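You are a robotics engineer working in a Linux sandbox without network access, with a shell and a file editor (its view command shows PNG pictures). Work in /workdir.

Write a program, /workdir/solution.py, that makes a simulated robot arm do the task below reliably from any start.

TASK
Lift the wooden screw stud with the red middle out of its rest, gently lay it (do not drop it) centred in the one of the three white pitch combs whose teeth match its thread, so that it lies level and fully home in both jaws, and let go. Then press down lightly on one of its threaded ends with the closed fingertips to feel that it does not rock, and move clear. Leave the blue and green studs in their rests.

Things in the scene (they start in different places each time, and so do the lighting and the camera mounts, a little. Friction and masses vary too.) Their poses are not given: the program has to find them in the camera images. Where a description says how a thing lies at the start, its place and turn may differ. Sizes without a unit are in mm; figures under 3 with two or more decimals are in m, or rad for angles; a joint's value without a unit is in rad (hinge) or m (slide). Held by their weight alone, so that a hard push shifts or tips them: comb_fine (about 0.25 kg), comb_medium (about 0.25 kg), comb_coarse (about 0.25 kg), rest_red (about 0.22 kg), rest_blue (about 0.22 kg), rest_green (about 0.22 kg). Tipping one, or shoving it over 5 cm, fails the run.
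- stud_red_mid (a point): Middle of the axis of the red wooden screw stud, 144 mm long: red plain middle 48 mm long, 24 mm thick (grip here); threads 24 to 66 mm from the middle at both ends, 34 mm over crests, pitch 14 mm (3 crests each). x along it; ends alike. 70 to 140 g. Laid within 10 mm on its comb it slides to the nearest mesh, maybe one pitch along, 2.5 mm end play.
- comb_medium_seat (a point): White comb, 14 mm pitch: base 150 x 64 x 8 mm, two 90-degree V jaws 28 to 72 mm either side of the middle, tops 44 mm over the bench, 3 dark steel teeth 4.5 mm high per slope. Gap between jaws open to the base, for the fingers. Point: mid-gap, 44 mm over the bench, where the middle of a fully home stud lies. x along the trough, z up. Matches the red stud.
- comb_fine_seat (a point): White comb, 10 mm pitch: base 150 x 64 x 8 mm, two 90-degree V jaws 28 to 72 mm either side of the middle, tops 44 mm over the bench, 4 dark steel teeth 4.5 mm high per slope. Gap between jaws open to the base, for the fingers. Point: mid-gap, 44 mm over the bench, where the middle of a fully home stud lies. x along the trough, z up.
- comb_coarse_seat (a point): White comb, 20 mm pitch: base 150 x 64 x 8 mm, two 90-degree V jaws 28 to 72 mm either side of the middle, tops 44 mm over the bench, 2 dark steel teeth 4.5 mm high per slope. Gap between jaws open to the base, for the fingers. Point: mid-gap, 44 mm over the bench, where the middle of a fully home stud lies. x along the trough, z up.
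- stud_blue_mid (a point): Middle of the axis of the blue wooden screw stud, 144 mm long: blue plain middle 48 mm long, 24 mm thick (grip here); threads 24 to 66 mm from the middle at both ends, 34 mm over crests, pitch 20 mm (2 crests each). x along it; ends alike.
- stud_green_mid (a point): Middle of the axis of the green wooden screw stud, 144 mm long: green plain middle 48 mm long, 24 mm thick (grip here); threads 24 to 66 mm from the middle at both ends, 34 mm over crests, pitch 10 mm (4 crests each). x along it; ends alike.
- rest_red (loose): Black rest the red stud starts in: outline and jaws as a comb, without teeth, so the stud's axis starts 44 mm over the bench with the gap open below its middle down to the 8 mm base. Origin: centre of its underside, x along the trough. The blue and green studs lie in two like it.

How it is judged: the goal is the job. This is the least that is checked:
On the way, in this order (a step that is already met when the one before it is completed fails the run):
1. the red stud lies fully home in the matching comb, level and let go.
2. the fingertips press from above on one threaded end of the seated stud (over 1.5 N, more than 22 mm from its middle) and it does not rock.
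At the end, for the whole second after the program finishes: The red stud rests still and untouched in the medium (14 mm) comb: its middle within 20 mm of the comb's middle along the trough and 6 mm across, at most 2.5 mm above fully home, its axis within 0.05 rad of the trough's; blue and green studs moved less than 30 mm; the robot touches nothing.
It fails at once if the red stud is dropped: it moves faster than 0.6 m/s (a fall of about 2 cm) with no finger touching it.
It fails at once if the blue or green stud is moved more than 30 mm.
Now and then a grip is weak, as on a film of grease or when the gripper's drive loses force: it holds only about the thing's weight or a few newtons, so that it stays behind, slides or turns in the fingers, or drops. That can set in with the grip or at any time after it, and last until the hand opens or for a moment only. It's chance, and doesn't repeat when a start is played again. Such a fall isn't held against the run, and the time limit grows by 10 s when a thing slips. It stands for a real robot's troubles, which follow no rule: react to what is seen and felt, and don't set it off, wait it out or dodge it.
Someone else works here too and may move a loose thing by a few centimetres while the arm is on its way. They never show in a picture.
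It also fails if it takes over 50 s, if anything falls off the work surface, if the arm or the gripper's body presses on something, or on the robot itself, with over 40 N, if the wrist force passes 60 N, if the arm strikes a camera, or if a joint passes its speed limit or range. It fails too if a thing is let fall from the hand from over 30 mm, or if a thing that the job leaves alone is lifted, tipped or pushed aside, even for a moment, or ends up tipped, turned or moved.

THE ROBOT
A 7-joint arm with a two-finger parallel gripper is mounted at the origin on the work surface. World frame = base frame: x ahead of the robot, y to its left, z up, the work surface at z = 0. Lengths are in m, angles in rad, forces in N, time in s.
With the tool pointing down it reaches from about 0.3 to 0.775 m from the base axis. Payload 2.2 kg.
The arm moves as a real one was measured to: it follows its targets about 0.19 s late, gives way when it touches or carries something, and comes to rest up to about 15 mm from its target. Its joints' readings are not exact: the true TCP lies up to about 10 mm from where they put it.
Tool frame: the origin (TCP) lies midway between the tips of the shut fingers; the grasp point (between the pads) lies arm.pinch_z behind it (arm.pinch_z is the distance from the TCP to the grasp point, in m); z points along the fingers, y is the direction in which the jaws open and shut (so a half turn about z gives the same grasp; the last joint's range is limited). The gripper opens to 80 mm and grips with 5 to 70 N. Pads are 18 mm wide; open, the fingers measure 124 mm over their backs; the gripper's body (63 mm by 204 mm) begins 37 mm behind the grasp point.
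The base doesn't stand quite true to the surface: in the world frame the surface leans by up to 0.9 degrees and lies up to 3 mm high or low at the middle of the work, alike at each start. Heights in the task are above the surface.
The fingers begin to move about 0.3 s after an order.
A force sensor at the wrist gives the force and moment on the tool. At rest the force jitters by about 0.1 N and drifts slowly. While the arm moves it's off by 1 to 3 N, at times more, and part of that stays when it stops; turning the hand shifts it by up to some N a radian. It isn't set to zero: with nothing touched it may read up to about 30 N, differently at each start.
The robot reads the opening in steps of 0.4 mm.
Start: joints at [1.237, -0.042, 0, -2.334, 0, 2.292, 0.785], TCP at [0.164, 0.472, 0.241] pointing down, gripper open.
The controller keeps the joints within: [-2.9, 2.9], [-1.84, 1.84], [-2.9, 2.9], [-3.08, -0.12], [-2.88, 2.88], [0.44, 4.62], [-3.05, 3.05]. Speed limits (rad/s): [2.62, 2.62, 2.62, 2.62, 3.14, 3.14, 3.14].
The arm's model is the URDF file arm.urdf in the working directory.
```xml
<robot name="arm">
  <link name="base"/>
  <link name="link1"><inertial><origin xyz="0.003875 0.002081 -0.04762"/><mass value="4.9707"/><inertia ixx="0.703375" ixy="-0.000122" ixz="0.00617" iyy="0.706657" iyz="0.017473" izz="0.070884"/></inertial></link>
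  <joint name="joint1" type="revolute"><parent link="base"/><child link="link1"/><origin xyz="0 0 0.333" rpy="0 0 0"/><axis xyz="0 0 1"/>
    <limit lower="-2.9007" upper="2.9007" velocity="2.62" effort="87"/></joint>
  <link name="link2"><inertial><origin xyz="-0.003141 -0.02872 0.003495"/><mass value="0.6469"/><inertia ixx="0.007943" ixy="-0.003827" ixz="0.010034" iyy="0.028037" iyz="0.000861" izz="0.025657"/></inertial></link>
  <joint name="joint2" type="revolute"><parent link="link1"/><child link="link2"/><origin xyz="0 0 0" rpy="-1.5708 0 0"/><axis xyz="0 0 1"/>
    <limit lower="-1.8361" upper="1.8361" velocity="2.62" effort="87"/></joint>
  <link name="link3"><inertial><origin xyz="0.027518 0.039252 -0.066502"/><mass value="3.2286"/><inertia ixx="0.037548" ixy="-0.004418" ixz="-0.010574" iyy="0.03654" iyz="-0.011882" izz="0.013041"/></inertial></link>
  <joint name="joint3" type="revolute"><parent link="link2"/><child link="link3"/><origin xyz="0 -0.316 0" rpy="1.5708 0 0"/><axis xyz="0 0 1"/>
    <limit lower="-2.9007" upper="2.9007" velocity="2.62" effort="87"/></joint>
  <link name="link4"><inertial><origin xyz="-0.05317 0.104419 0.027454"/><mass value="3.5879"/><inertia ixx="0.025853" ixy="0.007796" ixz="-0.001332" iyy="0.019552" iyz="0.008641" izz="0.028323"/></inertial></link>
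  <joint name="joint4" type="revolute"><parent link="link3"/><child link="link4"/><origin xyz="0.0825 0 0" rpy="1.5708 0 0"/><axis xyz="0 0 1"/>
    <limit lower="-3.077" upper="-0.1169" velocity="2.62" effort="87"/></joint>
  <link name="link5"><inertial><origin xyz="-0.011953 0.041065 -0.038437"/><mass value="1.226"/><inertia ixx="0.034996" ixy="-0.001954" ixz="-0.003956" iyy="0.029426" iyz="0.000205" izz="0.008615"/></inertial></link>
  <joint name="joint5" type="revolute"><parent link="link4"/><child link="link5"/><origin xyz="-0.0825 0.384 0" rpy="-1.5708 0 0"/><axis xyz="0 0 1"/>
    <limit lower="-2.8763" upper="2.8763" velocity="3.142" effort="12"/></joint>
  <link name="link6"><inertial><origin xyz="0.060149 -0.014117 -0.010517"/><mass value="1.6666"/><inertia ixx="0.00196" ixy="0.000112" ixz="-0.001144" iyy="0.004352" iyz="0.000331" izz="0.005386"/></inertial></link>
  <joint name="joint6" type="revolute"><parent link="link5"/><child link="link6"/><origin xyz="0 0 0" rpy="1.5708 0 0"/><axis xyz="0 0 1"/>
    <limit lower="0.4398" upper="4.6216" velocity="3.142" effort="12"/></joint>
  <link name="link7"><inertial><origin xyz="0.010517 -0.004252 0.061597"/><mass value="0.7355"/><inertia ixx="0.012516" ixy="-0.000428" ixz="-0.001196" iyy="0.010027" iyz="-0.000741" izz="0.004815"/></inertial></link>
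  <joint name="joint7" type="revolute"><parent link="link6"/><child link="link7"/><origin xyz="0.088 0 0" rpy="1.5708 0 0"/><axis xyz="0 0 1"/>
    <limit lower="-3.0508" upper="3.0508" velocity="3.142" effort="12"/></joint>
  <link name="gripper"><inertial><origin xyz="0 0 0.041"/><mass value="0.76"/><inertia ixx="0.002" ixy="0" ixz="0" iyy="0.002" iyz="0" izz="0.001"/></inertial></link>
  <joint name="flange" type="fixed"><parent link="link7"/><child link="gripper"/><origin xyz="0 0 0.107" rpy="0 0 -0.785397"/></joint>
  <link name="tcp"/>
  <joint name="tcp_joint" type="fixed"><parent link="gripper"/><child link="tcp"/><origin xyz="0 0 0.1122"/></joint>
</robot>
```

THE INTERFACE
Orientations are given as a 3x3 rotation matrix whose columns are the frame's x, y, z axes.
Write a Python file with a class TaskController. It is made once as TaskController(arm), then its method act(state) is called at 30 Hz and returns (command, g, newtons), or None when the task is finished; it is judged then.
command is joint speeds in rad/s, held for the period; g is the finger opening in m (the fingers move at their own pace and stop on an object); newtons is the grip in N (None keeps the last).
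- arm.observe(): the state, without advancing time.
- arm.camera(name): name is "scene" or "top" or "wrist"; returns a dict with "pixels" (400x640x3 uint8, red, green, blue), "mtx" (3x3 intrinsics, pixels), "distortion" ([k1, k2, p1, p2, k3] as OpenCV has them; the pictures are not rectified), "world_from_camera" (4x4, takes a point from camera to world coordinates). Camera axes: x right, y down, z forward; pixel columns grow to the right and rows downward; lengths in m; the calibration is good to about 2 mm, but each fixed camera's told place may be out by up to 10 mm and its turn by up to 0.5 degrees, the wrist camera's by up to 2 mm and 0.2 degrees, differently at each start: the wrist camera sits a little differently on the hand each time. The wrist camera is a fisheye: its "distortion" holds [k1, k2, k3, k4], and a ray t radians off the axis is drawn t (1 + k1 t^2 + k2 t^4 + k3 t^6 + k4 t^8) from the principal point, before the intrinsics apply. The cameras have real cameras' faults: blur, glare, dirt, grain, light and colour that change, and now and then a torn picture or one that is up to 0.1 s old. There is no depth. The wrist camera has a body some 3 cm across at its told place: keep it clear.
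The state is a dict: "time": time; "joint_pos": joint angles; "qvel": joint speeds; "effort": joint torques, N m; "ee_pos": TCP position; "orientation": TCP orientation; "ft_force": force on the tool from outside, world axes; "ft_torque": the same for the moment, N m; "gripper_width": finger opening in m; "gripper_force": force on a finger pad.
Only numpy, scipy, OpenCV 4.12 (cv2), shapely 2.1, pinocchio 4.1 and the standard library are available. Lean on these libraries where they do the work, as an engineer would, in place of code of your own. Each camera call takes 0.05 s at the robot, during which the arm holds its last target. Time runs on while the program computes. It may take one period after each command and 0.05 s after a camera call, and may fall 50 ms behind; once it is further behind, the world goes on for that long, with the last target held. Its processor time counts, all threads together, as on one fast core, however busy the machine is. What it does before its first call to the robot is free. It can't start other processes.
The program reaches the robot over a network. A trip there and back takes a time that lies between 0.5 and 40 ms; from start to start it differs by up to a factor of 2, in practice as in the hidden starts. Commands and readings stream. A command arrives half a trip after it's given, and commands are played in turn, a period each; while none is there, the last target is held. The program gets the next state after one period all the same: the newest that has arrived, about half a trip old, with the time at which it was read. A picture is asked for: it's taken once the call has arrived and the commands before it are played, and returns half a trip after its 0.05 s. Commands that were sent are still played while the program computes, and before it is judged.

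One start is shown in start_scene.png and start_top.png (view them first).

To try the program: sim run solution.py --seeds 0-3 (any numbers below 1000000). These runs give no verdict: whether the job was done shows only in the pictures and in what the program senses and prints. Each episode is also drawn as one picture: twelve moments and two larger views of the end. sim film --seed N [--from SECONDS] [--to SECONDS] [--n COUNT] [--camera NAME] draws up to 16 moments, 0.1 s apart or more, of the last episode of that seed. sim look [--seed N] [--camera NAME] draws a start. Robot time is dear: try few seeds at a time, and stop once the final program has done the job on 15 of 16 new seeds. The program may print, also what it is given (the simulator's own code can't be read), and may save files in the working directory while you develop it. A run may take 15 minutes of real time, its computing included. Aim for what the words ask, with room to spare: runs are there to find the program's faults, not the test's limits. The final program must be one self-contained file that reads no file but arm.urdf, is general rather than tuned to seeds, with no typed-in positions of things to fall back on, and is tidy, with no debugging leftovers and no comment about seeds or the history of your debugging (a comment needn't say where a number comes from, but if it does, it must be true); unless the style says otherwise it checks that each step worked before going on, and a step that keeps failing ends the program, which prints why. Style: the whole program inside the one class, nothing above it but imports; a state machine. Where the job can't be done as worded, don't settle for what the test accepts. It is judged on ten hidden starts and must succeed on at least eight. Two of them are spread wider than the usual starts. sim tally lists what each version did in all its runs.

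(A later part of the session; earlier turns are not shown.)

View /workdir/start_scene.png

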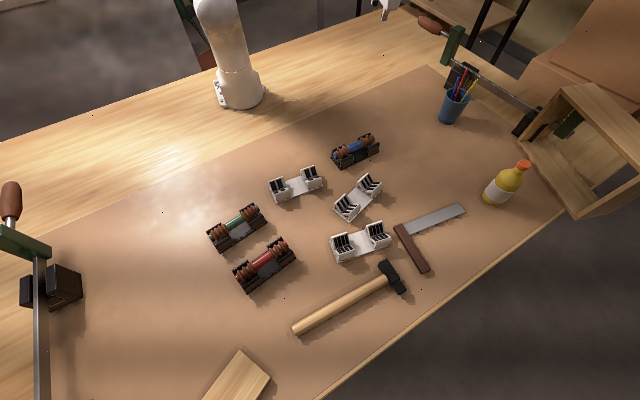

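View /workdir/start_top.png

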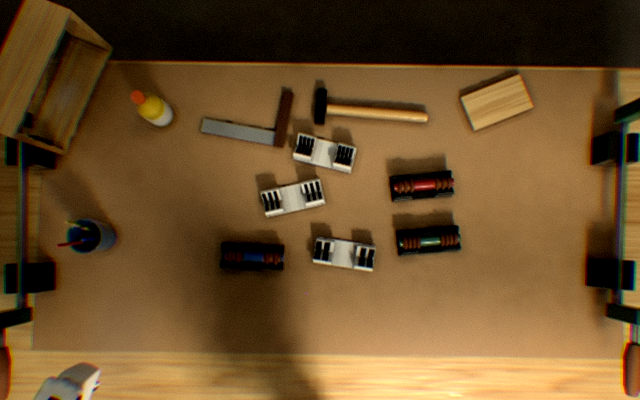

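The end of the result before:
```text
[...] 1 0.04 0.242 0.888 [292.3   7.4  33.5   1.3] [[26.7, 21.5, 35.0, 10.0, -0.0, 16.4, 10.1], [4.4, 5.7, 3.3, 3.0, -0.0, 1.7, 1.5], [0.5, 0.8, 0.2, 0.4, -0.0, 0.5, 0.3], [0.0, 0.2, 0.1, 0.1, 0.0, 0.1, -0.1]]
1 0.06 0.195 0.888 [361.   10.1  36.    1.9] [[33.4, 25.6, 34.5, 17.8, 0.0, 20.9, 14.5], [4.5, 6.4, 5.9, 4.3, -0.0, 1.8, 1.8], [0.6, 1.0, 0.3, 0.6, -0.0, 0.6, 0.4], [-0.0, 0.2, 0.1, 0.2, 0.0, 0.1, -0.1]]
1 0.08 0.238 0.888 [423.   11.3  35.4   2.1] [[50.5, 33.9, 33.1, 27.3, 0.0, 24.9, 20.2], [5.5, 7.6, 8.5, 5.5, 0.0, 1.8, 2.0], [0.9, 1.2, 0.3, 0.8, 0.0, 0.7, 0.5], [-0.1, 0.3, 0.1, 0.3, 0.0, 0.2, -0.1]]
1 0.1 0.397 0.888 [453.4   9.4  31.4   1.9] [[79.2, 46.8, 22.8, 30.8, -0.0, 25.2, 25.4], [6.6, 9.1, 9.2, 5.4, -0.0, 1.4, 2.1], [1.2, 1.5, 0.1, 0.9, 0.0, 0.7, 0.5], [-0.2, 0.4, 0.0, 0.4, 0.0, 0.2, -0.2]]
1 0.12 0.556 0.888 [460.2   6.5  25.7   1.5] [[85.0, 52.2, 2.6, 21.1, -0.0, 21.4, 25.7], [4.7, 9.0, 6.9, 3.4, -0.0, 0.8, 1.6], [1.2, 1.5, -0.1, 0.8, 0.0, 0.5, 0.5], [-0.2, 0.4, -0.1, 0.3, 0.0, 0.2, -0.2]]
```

```bash
cd /workdir; cat > dev/tune2.py <<'E'
import numpy as np,pinocchio as pin,itertools,sys
from collections import deque
from multiprocessing import Pool
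np.set_printoptions(precision=1,suppress=True,linewidth=170)
m=pin.buildModelFromUrdf('arm.urdf');m.gravity=pin.Motion.Zero();m.armature[:]=.1;d=m.createData();fg=m.getFrameId('gripper');ft=m.getFrameId('tcp')
Kq=np.diag([36,28,48,22,35,24,12.]);Dq=np.diag([5,6.2,5,4.5,3,2,1.6]);Kx=np.diag([380]*3+[13]*3);Dx=np.diag([36]*3+[2]*3);F0=np.array([.65,1,.55,.65,.35,.55,.38])
def KD(q):
    J=pin.computeFrameJacobian(m,d,q,fg,pin.LOCAL_WORLD_ALIGNED);return Kq+J.T@Kx@J,Dq+J.T@Dx@J
def fk(q): pin.framesForwardKinematics(m,d,q);return d.oMf[ft].copy()
def ik(p,y,q):
    R=np.array([[np.cos(y),np.sin(y),0],[np.sin(y),-np.cos(y),0],[0,0,-1.]]);q=q.copy()
    for i in range(20):
        T=fk(q);e=np.r_[p-T.translation,pin.log3(R@T.rotation.T)]
        if abs(e).max()<1e-6:break
        J=pin.computeFrameJacobian(m,d,q,ft,pin.LOCAL_WORLD_ALIGNED);J[:,2]=0;q+=J.T@np.linalg.solve(J@J.T+1e-5*np.eye(6),e)
    return q
def run(P,seed):
    Kp,Ki,ff,Ks,lag=P;rng=np.random.default_rng(seed);F=F0*rng.uniform(.75,1.3,7);b=rng.uniform(-.25,.25,7)*F0;ks=rng.uniform(.9,1.1);dl=rng.integers(10,16)
    p=np.array([.4,.3,.2]);y=1.3;q=ik(p,y,np.array([.7,0,0,-2.3,0,2.3,0]));v=np.zeros(7);H=deque([q.copy()]*dl,dl);cmd=q.copy();past=deque([q.copy()]*9,9);s=v.copy();I=v.copy();qm=q.copy();out=[]
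    g=np.array([rng.uniform(.4,.72),rng.uniform(-.3,.1),.11])
    for tp,ty,T in[(g,1.7,1.5),(g+[.01,.03,-.02],1.65,.6),(g+[.012,.028,-.075],1.66,1.),(g+[.012,.028,0],1.66,.8),(g+[-.06,.02,0],1.66,.8),(g+[-.06,.02,-.07],1.66,1.6)]:
        p0,y0=p,y;n=int(T*30)
        for i in range(1,n+16):
            u=min(i/n,1);u=10*u**3-15*u**4+6*u**5;p=p0+(tp-p0)*u;y=y0+(ty-y0)*u;past.append(ik(p,y,past[-1]))
            r=past[-2];vr=(past[-1]-past[-3])*15;ar=(past[-1]-2*r+past[-3])*900
            e=past[-2-lag]-qm;mv=abs(past[-1]-past[-2-lag])*30/(lag+1);fade=1/(1+(mv.max()/.25)**2)
            K,D=KD(r)
            s=np.clip(s+vr/30/.0005+Ks/30*e*(mv<.003),-1,1)
            I+=Ki*fade*K@e/30
            new=r+np.linalg.solve(K,pin.rnea(m,d,r,vr,ar)+D@vr+ff*F0*s+I)+Kp*fade*e
            qm=q.copy();K,D=KD(q);M=pin.crba(m,d,q).copy();h=1/180;A=M+h*D;Ai=np.linalg.inv(A)
            for k in range(1,7):
                H.append(cmd+(new-cmd)*k/6);w=Ai@(M@v+h*(ks*K@(H[0]-q)+b))
                if i==1 and k==1 and not out:lam=np.zeros(7)
                for it in range(3):
                    for j in range(7):lam[j]=min(max(lam[j]-(w[j]+Ai[j]@lam)/Ai[j,j],-h*F[j]),h*F[j])
                v=w+Ai@lam;q=q+h*v
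            cmd=new
            if i in(n+5,n+15):out.append(np.linalg.norm(fk(q).translation-p)*1e3)
    return out
def ev(P): o=np.sqrt(np.mean(np.array([run(P,s) for s in range(5)])**2,0));return o.mean(),P,o
if __name__=='__main__':
    for r in sorted(Pool(4).map(ev,list(itertools.product([0,.5,1],[1,2.5],[.7,.9],[0,1000],[2,3,4]))),key=lambda r:r[0])[:16]:print(r)
E
time OMP_NUM_THREADS=1 python3 dev/tune2.py
```

```text
multiprocessing.pool.RemoteTraceback: 
"""
Traceback (most recent call last):
  File "/workdir/dev/tune2.py", line 41, in ev
    def ev(P): o=np.sqrt(np.mean(np.array([run(P,s) for s in range(5)])**2,0));return o.mean(),P,o
                                           ~~~^^^^^
  File "/workdir/dev/tune2.py", line 19, in run
    p=np.array([.4,.3,.2]);y=1.3;q=ik(p,y,np.array([.7,0,0,-2.3,0,2.3,0]));v=np.zeros(7);H=deque([q.copy()]*dl,dl);cmd=q.copy();past=deque([q.copy()]*9,9);s=v.copy();I=v.copy();qm=q.copy();out=[]
                                                                                           ~~~~~^^^^^^^^^^^^^^^^^^
TypeError: an integer is required
"""

The above exception was the direct cause of the following exception:

Traceback (most recent call last):
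  File "/workdir/dev/tune2.py", line 43, in <module>
    for r in sorted(Pool(4).map(ev,list(itertools.product([0,.5,1],[1,2.5],[.7,.9],[0,1000],[2,3,4]))),key=lambda r:r[0])[:16]:print(r)
                    ~~~~~~~~~~~^^^^^^^^^^^^^^^^^^^^^^^^^^^^^^^^^^^^^^^^^^^^^^^^^^^^^^^^^^^^^^^^^^^^^^^
TypeError: an integer is required

real	0m0.374s
user	0m0.297s
sys	0m0.107s
```

```bash
cd /workdir; sed -i 's/dl=rng.integers(10,16)/dl=int(rng.integers(10,16))/' dev/tune2.py; time OMP_NUM_THREADS=1 python3 dev/tune2.py
```

```text
(np.float64(0.685744785273117), (0.5, 2.5, 0.7, 0, 4), array([1.9, 0.9, 0.8, 0.4, 0.6, 0.2, 1.7, 0.4, 0.6, 0.3, 0.3, 0.1]))
(np.float64(0.6925002276705762), (0.5, 2.5, 0.7, 1000, 4), array([1.9, 0.9, 0.8, 0.4, 0.6, 0.2, 1.7, 0.4, 0.6, 0.3, 0.3, 0.1]))
(np.float64(0.7277204287966805), (1, 2.5, 0.7, 1000, 4), array([1.7, 1.5, 0.9, 0.7, 0.5, 0.4, 1. , 0.5, 0.5, 0.4, 0.5, 0.3]))
(np.float64(0.7372847944661015), (1, 2.5, 0.7, 0, 4), array([1.7, 1.5, 0.8, 0.7, 0.5, 0.4, 1. , 0.5, 0.6, 0.5, 0.4, 0.3]))
(np.float64(0.772373839630974), (1, 1, 0.7, 0, 4), array([1.5, 1.1, 0.9, 0.4, 0.5, 0.3, 1.3, 0.8, 0.8, 0.3, 0.7, 0.6]))
(np.float64(0.774388966483562), (1, 1, 0.7, 1000, 4), array([1.5, 1.1, 0.9, 0.4, 0.5, 0.3, 1.3, 0.8, 0.8, 0.3, 0.7, 0.6]))
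(np.float64(0.787866213172259), (1, 1, 0.9, 0, 4), array([1.5, 1.4, 0.6, 0.4, 0.5, 0.5, 1.2, 0.9, 0.7, 0.5, 0.6, 0.7]))
(np.float64(0.8308964347317142), (0.5, 2.5, 0.9, 1000, 4), array([1.8, 1.3, 0.8, 0.5, 0.9, 0.4, 1.4, 1.4, 0.7, 0.4, 0.3, 0.2]))
(np.float64(0.8448707431220912), (1, 2.5, 0.9, 0, 4), array([1.7, 1.6, 0.6, 0.8, 0.8, 0.7, 1.2, 0.9, 0.7, 0.5, 0.3, 0.3]))
(np.float64(0.8476334689041348), (1, 1, 0.9, 1000, 4), array([1.5, 1.4, 0.9, 0.6, 0.5, 0.4, 1.1, 1.3, 0.8, 0.6, 0.5, 0.5]))
(np.float64(0.8741700351110366), (0.5, 1, 0.9, 1000, 4), array([1.6, 1.1, 0.7, 0.5, 0.5, 0.4, 1.4, 1.3, 1. , 0.7, 0.7, 0.6]))
(np.float64(0.8990646504918077), (0.5, 1, 0.9, 0, 4), array([1.6, 1.2, 0.7, 0.4, 0.6, 0.5, 1.5, 1.2, 0.9, 0.6, 0.8, 0.7]))
(np.float64(0.9499936522631663), (0.5, 2.5, 0.9, 0, 4), array([1.8, 1.2, 1. , 0.6, 1.1, 0.7, 1.4, 1. , 1.4, 0.7, 0.3, 0.2]))
(np.float64(0.966227964986431), (1, 2.5, 0.9, 1000, 4), array([1.7, 1.8, 1.2, 1. , 0.5, 0.6, 1.1, 1.6, 0.6, 0.5, 0.5, 0.5]))
(np.float64(1.0458416845827843), (0, 2.5, 0.7, 0, 4), array([2.2, 0.8, 1.5, 0.5, 1. , 0.4, 2.7, 0.6, 1.2, 0.8, 0.5, 0.2]))
(np.float64(1.0461577804423194), (0, 2.5, 0.7, 1000, 4), array([2.2, 0.9, 1.5, 0.5, 1. , 0.4, 2.7, 0.6, 1.3, 0.8, 0.5, 0.2]))

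real	0m11.552s
user	0m40.556s
sys	0m0.078s
```

```bash
cd /workdir; cat > solution.py <<'E'
import itertools
from collections import deque

import cv2
import numpy as np
import pinocchio as pin
from scipy.optimize import least_squares
from scipy.spatial.transform import Rotation
from shapely.geometry import LineString


class TaskController:
    """Lays the red stud in the 14 mm comb and feels that it does not rock.

    A state machine: each state is a generator that yields one command a period and
    returns the name of the next state. The top camera finds things roughly; the wrist
    camera measures them by fitting the edges of their known shapes.

    A pose is [x, y, z, yaw, pitch]: a stud's middle, a comb's seat or the TCP, and the
    direction of its x axis. A positive pitch lowers the +x end.
    """

    DT = 1 / 30
    TIME_LIMIT, SLIP_ALLOWANCE = 50.0, 10.0
    MAX_VISITS = 6

    # The things.
    SEAT_HEIGHT = 0.044
    CORE_RADIUS, CREST_RADIUS, HALF_LENGTH = 0.012, 0.017, 0.072
    TEETH = {10: (0.034, 0.044, 0.054, 0.064), 14: (0.038, 0.052, 0.066), 20: (0.044, 0.064)}
    TOOTH_SIZE = 0.0045
    RED_PITCH = 14

    # The hand.
    OPEN, GRIP_FORCE = 0.050, 40.0
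    GRIP_DEPTH = 0.012          # stud axis behind the fingertips
    TRAVEL_RISE = 0.055         # TCP over the seats, while travelling
    PRESS_ALONG, PRESS_FORCE = 0.045, 4.0

    # The arm as an impedance: joint and flange stiffness and damping, and dry friction.
    JOINT_K = np.diag([36.0, 28, 48, 22, 35, 24, 12])
    JOINT_D = np.diag([5.0, 6.2, 5, 4.5, 3, 2, 1.6])
    FLANGE_K = np.diag([380.0] * 3 + [13.0] * 3)
    FLANGE_D = np.diag([36.0] * 3 + [2.0] * 3)
    FRICTION = np.array([0.45, 0.7, 0.38, 0.45, 0.25, 0.38, 0.27])
    MAX_JOINT_SPEED = 2.0

    def __init__(self, arm):
        cv2.setNumThreads(1)
        self.arm = arm
        self.model = pin.buildModelFromUrdf("arm.urdf")
        self.model.gravity = pin.Motion.Zero()
        self.model.armature[:] = 0.1
        self.data = self.model.createData()
        self.tcp_frame = self.model.getFrameId("tcp")
        self.flange_frame = self.model.getFrameId("gripper")
        self.templates = {kind: [(yaw, *self.template(kind, yaw)) for yaw in np.radians(np.arange(0, 180, 10))]
                          for kind in ("comb", "rest", "stud")}
        self.opening = 0.08
        self.visits = {}
        self.deadline = self.TIME_LIMIT
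        self.comb = self.stud = self.in_hand = None
        self.machine = self.run()

    # ------------------------------------------------------------------ state machine

    def act(self, state):
        self.state = state
        return next(self.machine, None)

    def run(self):
        self.start_servo()
        name = "survey"
        while name != "done":
            self.visits[name] = self.visits.get(name, 0) + 1
            if self.visits[name] > self.MAX_VISITS:
                name = self.give_up(f"the step '{name}' keeps failing")
            name = yield from getattr(self, "state_" + name)()

    def report(self, text):
        print(f"{self.state['time']:5.1f} s  {text}")

    def give_up(self, why):
        self.report(f"giving up: {why}")
        return "stop"

    #STATES

    # ------------------------------------------------------------------ geometry

    @staticmethod
    def axes(pose):
        """Rotation matrix of one pose, or of each in a stack of them."""
        return Rotation.from_euler("ZY", np.asarray(pose)[..., 3:5]).as_matrix()

    def to_world(self, pose, points):
        return points @ np.swapaxes(self.axes(pose), -1, -2) + pose[..., None, :3]

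    def to_local(self, pose, points):
        return (points - pose[:3]) @ self.axes(pose)

    def shifted(self, pose, along=0.0, across=0.0, up=0.0):
        return np.r_[pose[:3] + self.axes(pose) @ [along, across, up], pose[3:]]

    @staticmethod
    def turned_towards(pose, yaw):
        """The same pose, end for end if that brings its yaw nearer to the given one."""
        half_turns = round((yaw - pose[3]) / np.pi)
        return np.r_[pose[:3], pose[3] + half_turns * np.pi, pose[4] * (-1.0) ** half_turns]

    @staticmethod
    def project(picture, points):
        """Pixels of world points."""
        frame = picture["world_from_camera"].astype(np.float32)
        x, y, z = np.moveaxis((points.astype(np.float32) - frame[:3, 3]) @ frame[:3, :3], -1, 0)
        k, mtx = [float(c) for c in picture["distortion"]], picture["mtx"].tolist()
        if len(k) == 4:
            r = np.sqrt(x * x + y * y) + 1e-9
            t = np.arctan2(r, z)
            t2 = t * t
            scale = t * (1 + t2 * (k[0] + t2 * (k[1] + t2 * (k[2] + t2 * k[3])))) / r
        else:
            r2 = (x * x + y * y) / (z * z)
            scale = (1 + r2 * (k[0] + r2 * (k[1] + r2 * k[4]))) / z
        return np.stack([mtx[0][0] * scale * x + mtx[0][2], mtx[1][1] * scale * y + mtx[1][2]], -1)

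    # ------------------------------------------------------------------ pictures

    @staticmethod
    def sample(image, pixels):
        return cv2.remap(image, np.atleast_3d(pixels).astype(np.float32), None, cv2.INTER_LINEAR,
                         borderMode=cv2.BORDER_REPLICATE)

    @staticmethod
    def log_colours(pixels, blur):
        return np.moveaxis(np.log(cv2.GaussianBlur(pixels.astype(np.float32), (0, 0), blur) + 12), -1, 0)

    def whiteness(self, pixels, blur):
        """High on the combs' plastic, low on the brown bench and lower on the teeth."""
        return self.log_colours(pixels, blur)[2].copy()

    def redness(self, pixels, blur):
        """High on red paint; near zero on wood, bench, black and white in any light."""
        red, green, blue = self.log_colours(pixels, blur)
        return np.minimum(red - 2 * green + blue, 1.5 * (red - green))

    # ------------------------------------------------------------------ top camera

    CELL = 0.004

    def template(self, kind, yaw):
        """Plan-view pattern of a thing, with zero mean and unit norm, and its footprint."""
        x, y = np.meshgrid(*[np.arange(-24 * 4 - 1.5, 24 * 4 + 2) * self.CELL / 4] * 2)
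        u, v = abs(x * np.cos(yaw) + y * np.sin(yaw)), abs(y * np.cos(yaw) - x * np.sin(yaw))
        body, footprint = (u < 0.075) & (v < 0.032), (u < 0.084) & (v < 0.041)
        teeth = (u > 0.031) & (u < 0.068) & (v < 0.024)
        core = (u < self.HALF_LENGTH) & (v < self.CORE_RADIUS)
        if kind == "comb":
            layers = [body - 1.7 * teeth, body - 0.3 * teeth]
        elif kind == "rest":
            layers = [0.8 * core - body]
        else:
            layers, footprint = [core * (0.7 * (u > 0.066) + (u < 0.024))], (u < 0.084) & (v < 0.028)

        def shrink(a):
            return cv2.resize(a.astype(np.float32), None, fx=0.25, fy=0.25, interpolation=cv2.INTER_AREA)

        layers = [shrink((a - a[footprint].mean()) * footprint) for a in layers]
        return [a / np.linalg.norm(a) for a in layers], shrink(footprint)

    def match(self, kind, features, normalise=True):
        """Best correlation with a thing's templates at each cell, and the yaw that gives it."""
        def correlate(a, kernel):
            return cv2.filter2D(a, -1, kernel, borderType=cv2.BORDER_REPLICATE)

        scores = []
        for _, layers, footprint in self.templates[kind]:
            area, score = footprint.sum(), 0
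            for feature, layer in zip(features, layers):
                spread = 1
                if normalise:
                    variance = correlate(feature ** 2, footprint) - correlate(feature, footprint) ** 2 / area
                    spread = np.sqrt(np.maximum(variance, 0) + area * 0.1 ** 2)
                score = score + correlate(feature, layer) / spread / len(layers)
            scores.append(score)
        return np.max(scores, 0), np.array([t[0] for t in self.templates[kind]])[np.argmax(scores, 0)]

    def plan_view(self, picture, height):
        """The picture redrawn on a level grid over the arm's reach."""
        x, y = np.meshgrid(np.arange(0.24, 0.82, self.CELL), np.arange(-0.48, 0.48, self.CELL))
        grid = np.dstack([x, y, np.full_like(x, height)])
        smooth = cv2.GaussianBlur(picture["pixels"], (0, 0), 0.6)
        return grid, self.sample(smooth, self.project(picture, grid))

    def peaks(self, grid, score, yaw, count, taken=()):
        """Poses at the highest scores whose troughs cross neither one another nor `taken`."""
        def trough(pose):
            return LineString(self.to_world(pose, np.array([[-0.05, 0, 0], [0.05, 0, 0]]))[:, :2])

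        rows, cols = np.nonzero(score == cv2.dilate(score, np.ones((5, 5))))
        found = []
        for i in np.argsort(-score[rows, cols]):
            cell = rows[i], cols[i]
            pose = np.r_[grid[cell][:2], self.SEAT_HEIGHT, yaw[cell], 0]
            if all(trough(pose).distance(trough(other)) > 0.045 for other in [*taken, *found]):
                found.append(pose)
                if len(found) == count:
                    break
        return found

    def spot_combs(self, picture):
        """Rough poses of the three likeliest combs and two runners-up, and of the rests."""
        grid, plan = self.plan_view(picture, 0.03)
        red, green, blue = self.log_colours(plan, 0.3)
        rests = self.peaks(grid, *self.match("rest", [(red + green + blue) / 3]), 3)
        return self.peaks(grid, *self.match("comb", [blue.copy(), blue - red]), 5), rests

    def spot_stud(self, picture):
        """Rough poses of the likeliest red studs, best first."""
        grid, plan = self.plan_view(picture, self.SEAT_HEIGHT)
        return self.peaks(grid, *self.match("stud", [self.redness(plan, 0.3)], normalise=False), 3)

    # ------------------------------------------------------------------ wrist camera

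    def stud_edges(self, eye):
        """Borders of the red paint seen from `eye`: rows of point, tangent, way into the red."""
        r, x_axis, edges = self.CORE_RADIUS, np.array([1.0, 0, 0]), []
        facing, half = np.arctan2(eye[2], eye[1]), np.arccos(min(r / np.hypot(*eye[1:]), 1))

        def radial(angle):
            return np.array([0, np.cos(angle), np.sin(angle)])

        def behind_crest(x):
            return abs(eye[0] - x) > 1.1 * np.hypot(*eye[1:])

        for side, x in itertools.product((-1, 1), [*np.linspace(-0.02, 0.02, 11), -0.07, -0.068, 0.068, 0.07]):
            if abs(x) < 0.03 or abs(eye[0] - x) < 0.3 * np.hypot(*eye[1:]):
                out = radial(facing + side * half)
                edges.append([x * x_axis + r * out, x_axis, -out])
        for end, angle in itertools.product((-1, 1), facing + np.linspace(-0.9, 0.9, 7)):
            out, tangent = radial(angle), radial(angle + np.pi / 2)
            for x, way in ((0.024, -1), (0.066, 1)):
                if not (behind_crest(end * x) and way * (end * eye[0] - x) < 0):
                    edges.append([end * x * x_axis + r * out, tangent, way * end * x_axis])
            if end * eye[0] > self.HALF_LENGTH:
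                out = -out
            edges.append([end * self.HALF_LENGTH * x_axis + r * out, tangent, -end * x_axis])
        return np.array(edges)

    def tooth_spans(self, eye, pitch):
        """For each slope that faces `eye`: points across it, and the x spans its teeth hide."""
        centres = np.sort(np.r_[self.TEETH[pitch], np.negative(self.TEETH[pitch])])
        for side, y in itertools.product((-1, 1), (0.008, 0.013, 0.018)):
            point = np.array([0, side * y, y - 0.024])
            clearance = (eye - point) @ [0, -side, 1] / np.sqrt(2)
            if clearance > 0.045:
                ridge = centres + self.TOOTH_SIZE * (centres - eye[0]) / (clearance - self.TOOTH_SIZE)
                yield (side, point, np.minimum(centres - self.TOOTH_SIZE, ridge),
                       np.maximum(centres + self.TOOTH_SIZE, ridge))

    def comb_edges(self, eye, pitch=None):
        """Borders of the white plastic: rows of point, tangent, way into the white.

        Without a pitch, only those that all three combs share."""
        x_axis, edges = np.array([1.0, 0, 0]), []
        for side in (-1, 1):
            y_axis, slope = np.array([0.0, side, 0]), np.array([0, side, 1]) / np.sqrt(2)
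            for x in np.linspace(-0.02, 0.02, 6):
                edges.append([[x, side * 0.032, -0.044 if side * eye[1] > 0.032 else -0.036], x_axis, -y_axis])
            for end, x in itertools.product((-1, 1), (0.038, 0.045, 0.052, 0.059, 0.066)):
                if side * eye[1] < 0.015:
                    edges.append([[end * x, side * 0.0285, -0.0045], x_axis, -y_axis])
                elif side * eye[1] > 0.04:
                    edges.append([[end * x, side * 0.032, -0.044], x_axis, -y_axis])
                if side * eye[1] < 0.03:
                    edges.append([[end * x, side * 0.0225, -0.0015], x_axis, slope])
            for end, y in itertools.product((-1, 1), (0.008, 0.015, 0.022)):
                if end * eye[0] < 0.04:
                    edges.append([[end * 0.072, side * y, y - 0.024], slope, -end * x_axis])
        if pitch is not None:
            for side, point, starts, ends in self.tooth_spans(eye, pitch):
                slope = np.array([0, side, 1]) / np.sqrt(2)
                wide = starts[1:] - ends[:-1] > 0.002
                for way, borders in ((-1, starts[1:][wide]), (1, ends[:-1][wide])):
                    edges += [[point + x * x_axis, slope, way * x_axis] for x in borders]
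        return np.array(edges)

    def unhidden(self, picture, points, stud=None):
        """Which world points are in the picture and behind neither the hand nor `stud`."""
        towards = picture["world_from_camera"][:3, 3] - points
        rays = points[:, None] + np.linspace(0.02, 0.8, 40)[:, None] * towards[:, None]
        x, y, z = np.moveaxis((rays - picture["tcp"]) @ picture["orientation"], -1, 0)
        outside_pad = abs(y) - picture["opening"] / 2
        hidden = (abs(x) < 0.013) & (outside_pad > -0.002) & (outside_pad < 0.018 - 0.4 * z) & (z < 0.002)
        hidden |= (abs(x) < 0.034) & (z < -0.044)
        if stud is not None:
            x, y, z = np.moveaxis(self.to_local(stud, rays), -1, 0)
            hidden |= (abs(x) < self.HALF_LENGTH + 0.002) & (np.hypot(y, z) < self.CREST_RADIUS + 0.002)
        pixels = self.project(picture, points)
        inside = np.all((pixels > 4) & (pixels < np.array(picture["pixels"].shape[1::-1]) - 5), -1)
        return inside & ~hidden.any(1)

    def visible_edges(self, picture, shape, pose, stud=None):
        edges = shape(self.to_local(pose, picture["world_from_camera"][:3, 3]))
        return edges[self.unhidden(picture, self.to_world(pose, edges[:, 0]), stud)]

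    def search(self, picture, feature, edges, pose, ranges, steps):
        """The pose on a grid round `pose` at which the edges show the most contrast."""
        spans = [np.arange(-round(r / s), round(r / s) + 1) * s for r, s in zip(ranges, steps)]
        shifts = np.array(list(itertools.product(*spans[:3])), np.float32)
        straddle = 0.0008 + 0.6 * steps[0]
        pairs = np.vstack([edges[:, 0] + straddle * edges[:, 2], edges[:, 0] - straddle * edges[:, 2]])
        best_score, best = -np.inf, pose
        for turn in itertools.product(*spans[3:]):
            turned = pose + np.r_[0, 0, 0, turn]
            points = self.to_world(turned, pairs).astype(np.float32) + shifts[:, None]
            high, low = np.hsplit(self.sample(feature, self.project(picture, points)), 2)
            scores = np.clip(high - low, -0.4, 0.4).mean(1)
            if scores.max() > best_score:
                best_score, best = scores.max(), turned + np.r_[shifts[scores.argmax()], 0, 0]
        return best

    def refine(self, picture, feature, edges, pose, prior, sigma):
        """Least-squares fit of the edges to the picture's; also the share that was found."""
        for reach in (5, 3, 2):
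            at, ahead, inward = (self.project(picture, self.to_world(pose, edges[:, 0] + 0.001 * way))
                                 for way in (0, edges[:, 1], edges[:, 2]))
            normal = (ahead - at)[:, ::-1] * [1, -1]
            normal *= (np.sign(np.sum(normal * (inward - at), 1)) / np.linalg.norm(normal, axis=1))[:, None]
            offsets = np.arange(-reach - 1, reach + 1.1, 0.25)
            profile = self.sample(feature, at[:, None] + offsets[:, None] * normal[:, None])
            rise, offsets = profile[:, 8:] - profile[:, :-8], offsets[4:-4]
            peak = (rise * np.exp(-0.25 * (offsets / reach) ** 2)).argmax(1)
            weight = np.clip(rise[np.arange(len(edges)), peak] / 0.2 - 0.25, 0, 1)
            seen = at + offsets[peak, None] * normal

            def misfit(p):
                pixels = self.project(picture, self.to_world(p, edges[:, 0]))
                return np.sum((pixels - seen) * normal, 1)

            start = pose
            unit = np.array([0.001, 0.001, 0.001, 0.01, 0.01])
            step = least_squares(
                lambda d: np.r_[weight * misfit(start + (d - 1) * unit), (start + (d - 1) * unit - prior) / sigma],
                np.ones(5), loss="soft_l1", diff_step=0.05, max_nfev=6).x
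            pose = start + (step - 1) * unit
        return pose, float(np.mean(weight * (abs(misfit(pose)) < 1.6)))

    def measure_stud(self, picture, guess, spread, tilt=0.0, swing=0.3):
        """The red stud's pose, or None. `spread` is how far off the guess may be, in x, y, z."""
        coarse, fine = self.redness(picture["pixels"], 2.0), self.redness(picture["pixels"], 0.9)
        edges = self.visible_edges(picture, self.stud_edges, guess)
        if len(edges) < 15:
            return None
        pose = self.search(picture, coarse, edges[::2], guess, [*spread, swing, tilt], [0.005, 0.005, 0.012, 0.1, 0.2])
        edges = self.visible_edges(picture, self.stud_edges, pose)
        if len(edges) < 15:
            return None
        pose = self.search(picture, coarse, edges, pose, [0.004, 0.004, 0.008, min(swing, 0.08), min(tilt, 0.12)],
                           [0.002, 0.002, 0.004, 0.04, 0.06])
        sigma = np.array([0.05, 0.05, 0.03, swing + 0.002, tilt + 0.002])
        pose, share = self.refine(picture, fine, edges, pose, np.r_[pose[:3], guess[3:]], sigma)
        self.last = pose, share, edges  #DEV
        return pose if share > 0.5 else None

    def measure_comb(self, picture, guess, spread, stud=None):
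        """A comb's pose and pitch, or (None, None)."""
        coarse, fine = self.whiteness(picture["pixels"], 1.8), self.whiteness(picture["pixels"], 0.7)
        edges = self.visible_edges(picture, self.comb_edges, guess, stud)
        if len(edges) < 15:
            return None, None
        rough = self.search(picture, coarse, edges, guess, [*spread, 0.3, 0], [0.004, 0.004, 0.012, 0.075, 1])
        fits = []
        for pitch in self.TEETH:
            edges = self.visible_edges(picture, lambda eye: self.comb_edges(eye, pitch), rough, stud)
            if len(edges) < 15:
                return None, None
            pose = self.search(picture, fine, edges, rough, [0.0045, 0.0045, 0.008, 0.05, 0],
                               [0.0015, 0.0015, 0.004, 0.025, 1])
            pose, share = self.refine(picture, fine, edges, pose, pose, np.array([0.05, 0.05, 0.03, 0.3, 0.002]))
            fits.append((self.tooth_match(picture, fine, pose, pitch, stud), share, pitch, pose, edges))
        self.fits = fits  #DEV
        likeness, share, pitch, pose, edges = max(fits, key=lambda fit: fit[0])
        self.last = pose, share, edges  #DEV
        return (pose, pitch) if likeness > 0.4 and share > 0.45 else (None, None)

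    def tooth_match(self, picture, feature, pose, pitch, stud):
        """Correlation between the light and dark along the slopes and the teeth of this pitch."""
        x = np.r_[np.arange(-0.070, -0.029, 0.001), np.arange(0.030, 0.071, 0.001)]
        eye = self.to_local(pose, picture["world_from_camera"][:3, 3])
        seen, expected = [], []
        for _, point, starts, ends in self.tooth_spans(eye, pitch):
            points = self.to_world(pose, point + np.outer(x, [1, 0, 0]))
            light = self.sample(feature, self.project(picture, points)[None])[0]
            gap = np.clip(np.maximum(starts - x[:, None], x[:, None] - ends).min(1) / 0.002 + 0.5, 0, 1)
            visible = self.unhidden(picture, points, stud)
            for jaw in (visible & (x < 0), visible & (x > 0)):
                if jaw.sum() > 15:
                    seen.append(light[jaw] - light[jaw].mean())
                    expected.append(gap[jaw] - gap[jaw].mean())
        if not seen:
            return 0.0
        seen, expected = np.concatenate(seen), np.concatenate(expected)
        return float(seen @ expected / (np.linalg.norm(seen) * np.linalg.norm(expected) + 1e-9))
E
cat > dev/vis.py <<'E'
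import sys;sys.path.insert(0,'.')
import numpy as np,cv2,pickle,glob,time
from solution import TaskController as TC
np.set_printoptions(precision=4,suppress=True,linewidth=170)
c=TC(None)
def draw(pic,pose,edges,S=3,W=130,H=160):
    im=pic['pixels'][...,::-1].astype(np.float32);im=np.clip(im*130/np.median(im[...,2]),0,255).astype(np.uint8)
    im=cv2.resize(im,None,fx=S,fy=S,interpolation=cv2.INTER_CUBIC)
    uv=c.project(pic,c.to_world(pose,edges[:,0]))
    for u in uv: cv2.circle(im,tuple(((u+.5)*S-.5).round().astype(int).tolist()),1,(0,255,0),-1)
    m=(uv.min(0)+uv.max(0))/2
    return cv2.getRectSubPix(im,(W*S*2*3//4,H*S*2*9//10),tuple((m*S).tolist()))
def sheet(ims,n,f='m.png'):
    ims=ims+[ims[0]*0]*(-len(ims)%n);cv2.imwrite(f,np.vstack([np.hstack(ims[i:i+n]) for i in range(0,len(ims),n)]))
if __name__=='__main__':
  p,l=pickle.load(open(glob.glob('data/p2*')[0],'rb'));ims=[]
  for n,pic,s,(k,x,y,a) in p[2:]:
    pic.update(tcp=s['ee_pos'],orientation=s['orientation'],opening=s['gripper_width']);g=np.array([x,y,.044,a,0]);t=time.process_time()
    if k=='comb': r=c.measure_comb(pic,g,[.04,.04,.012]);print(r,np.array([f[:2] for f in c.fits]).ravel().round(2),end=' ')
    else: r=c.measure_stud(pic,g,[.04,.04,.012]);print(r,c.last[1],end=' ')
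    print('%.2f s'%(time.process_time()-t));ims.append(draw(pic,c.last[0],c.last[2]))
  sheet([ims[i] for i in (1,3,4,5,7,9,10,11)],4)
E
OMP_NUM_THREADS=1 python3 dev/vis.py
```

View /workdir/m.png

```text
(array([ 0.5534,  0.2812,  0.055 ,  1.3433, -0.0003]), 20) [-0.01  0.7   0.39  0.66  0.68  0.66] 0.11 s
(array([ 0.5527,  0.2807,  0.0513,  1.3474, -0.002 ]), 20) [-0.12  0.66  0.09  0.5   0.69  0.62] 0.12 s
(array([ 0.5544,  0.2807,  0.0492,  1.3378, -0.0002]), 20) [-0.24  0.71  0.13  0.62  0.74  0.73] 0.09 s
(array([ 0.6699, -0.2169,  0.0552,  1.5995, -0.0006]), 14) [0.05 0.79 0.92 0.95 0.3  0.77] 0.09 s
(array([ 0.6697, -0.2311,  0.0554,  1.5997, -0.0003]), 14) [-0.09  0.85  0.54  0.75  0.24  0.8 ] 0.10 s
(array([ 0.6703, -0.2166,  0.053 ,  1.6029,  0.0006]), 14) [0.14 0.86 0.89 0.92 0.32 0.84] 0.08 s
(None, None) [0.34 0.92 0.03 0.83 0.22 0.97] 0.09 s
(array([ 0.3627, -0.3613,  0.0518,  1.1558, -0.0003]), 10) [0.59 0.87 0.28 0.51 0.3  0.88] 0.10 s
(None, None) [0.37 0.86 0.21 0.77 0.15 0.98] 0.08 s
[0.6529 0.0143 0.0494 1.3404 0.0003] 0.8836891055107117 0.03 s
[ 0.6524  0.0146  0.0493  1.3748 -0.0001] 0.7809669375419617 0.03 s
[0.6529 0.014  0.0484 1.3419 0.0006] 0.7789262533187866 0.03 s
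```

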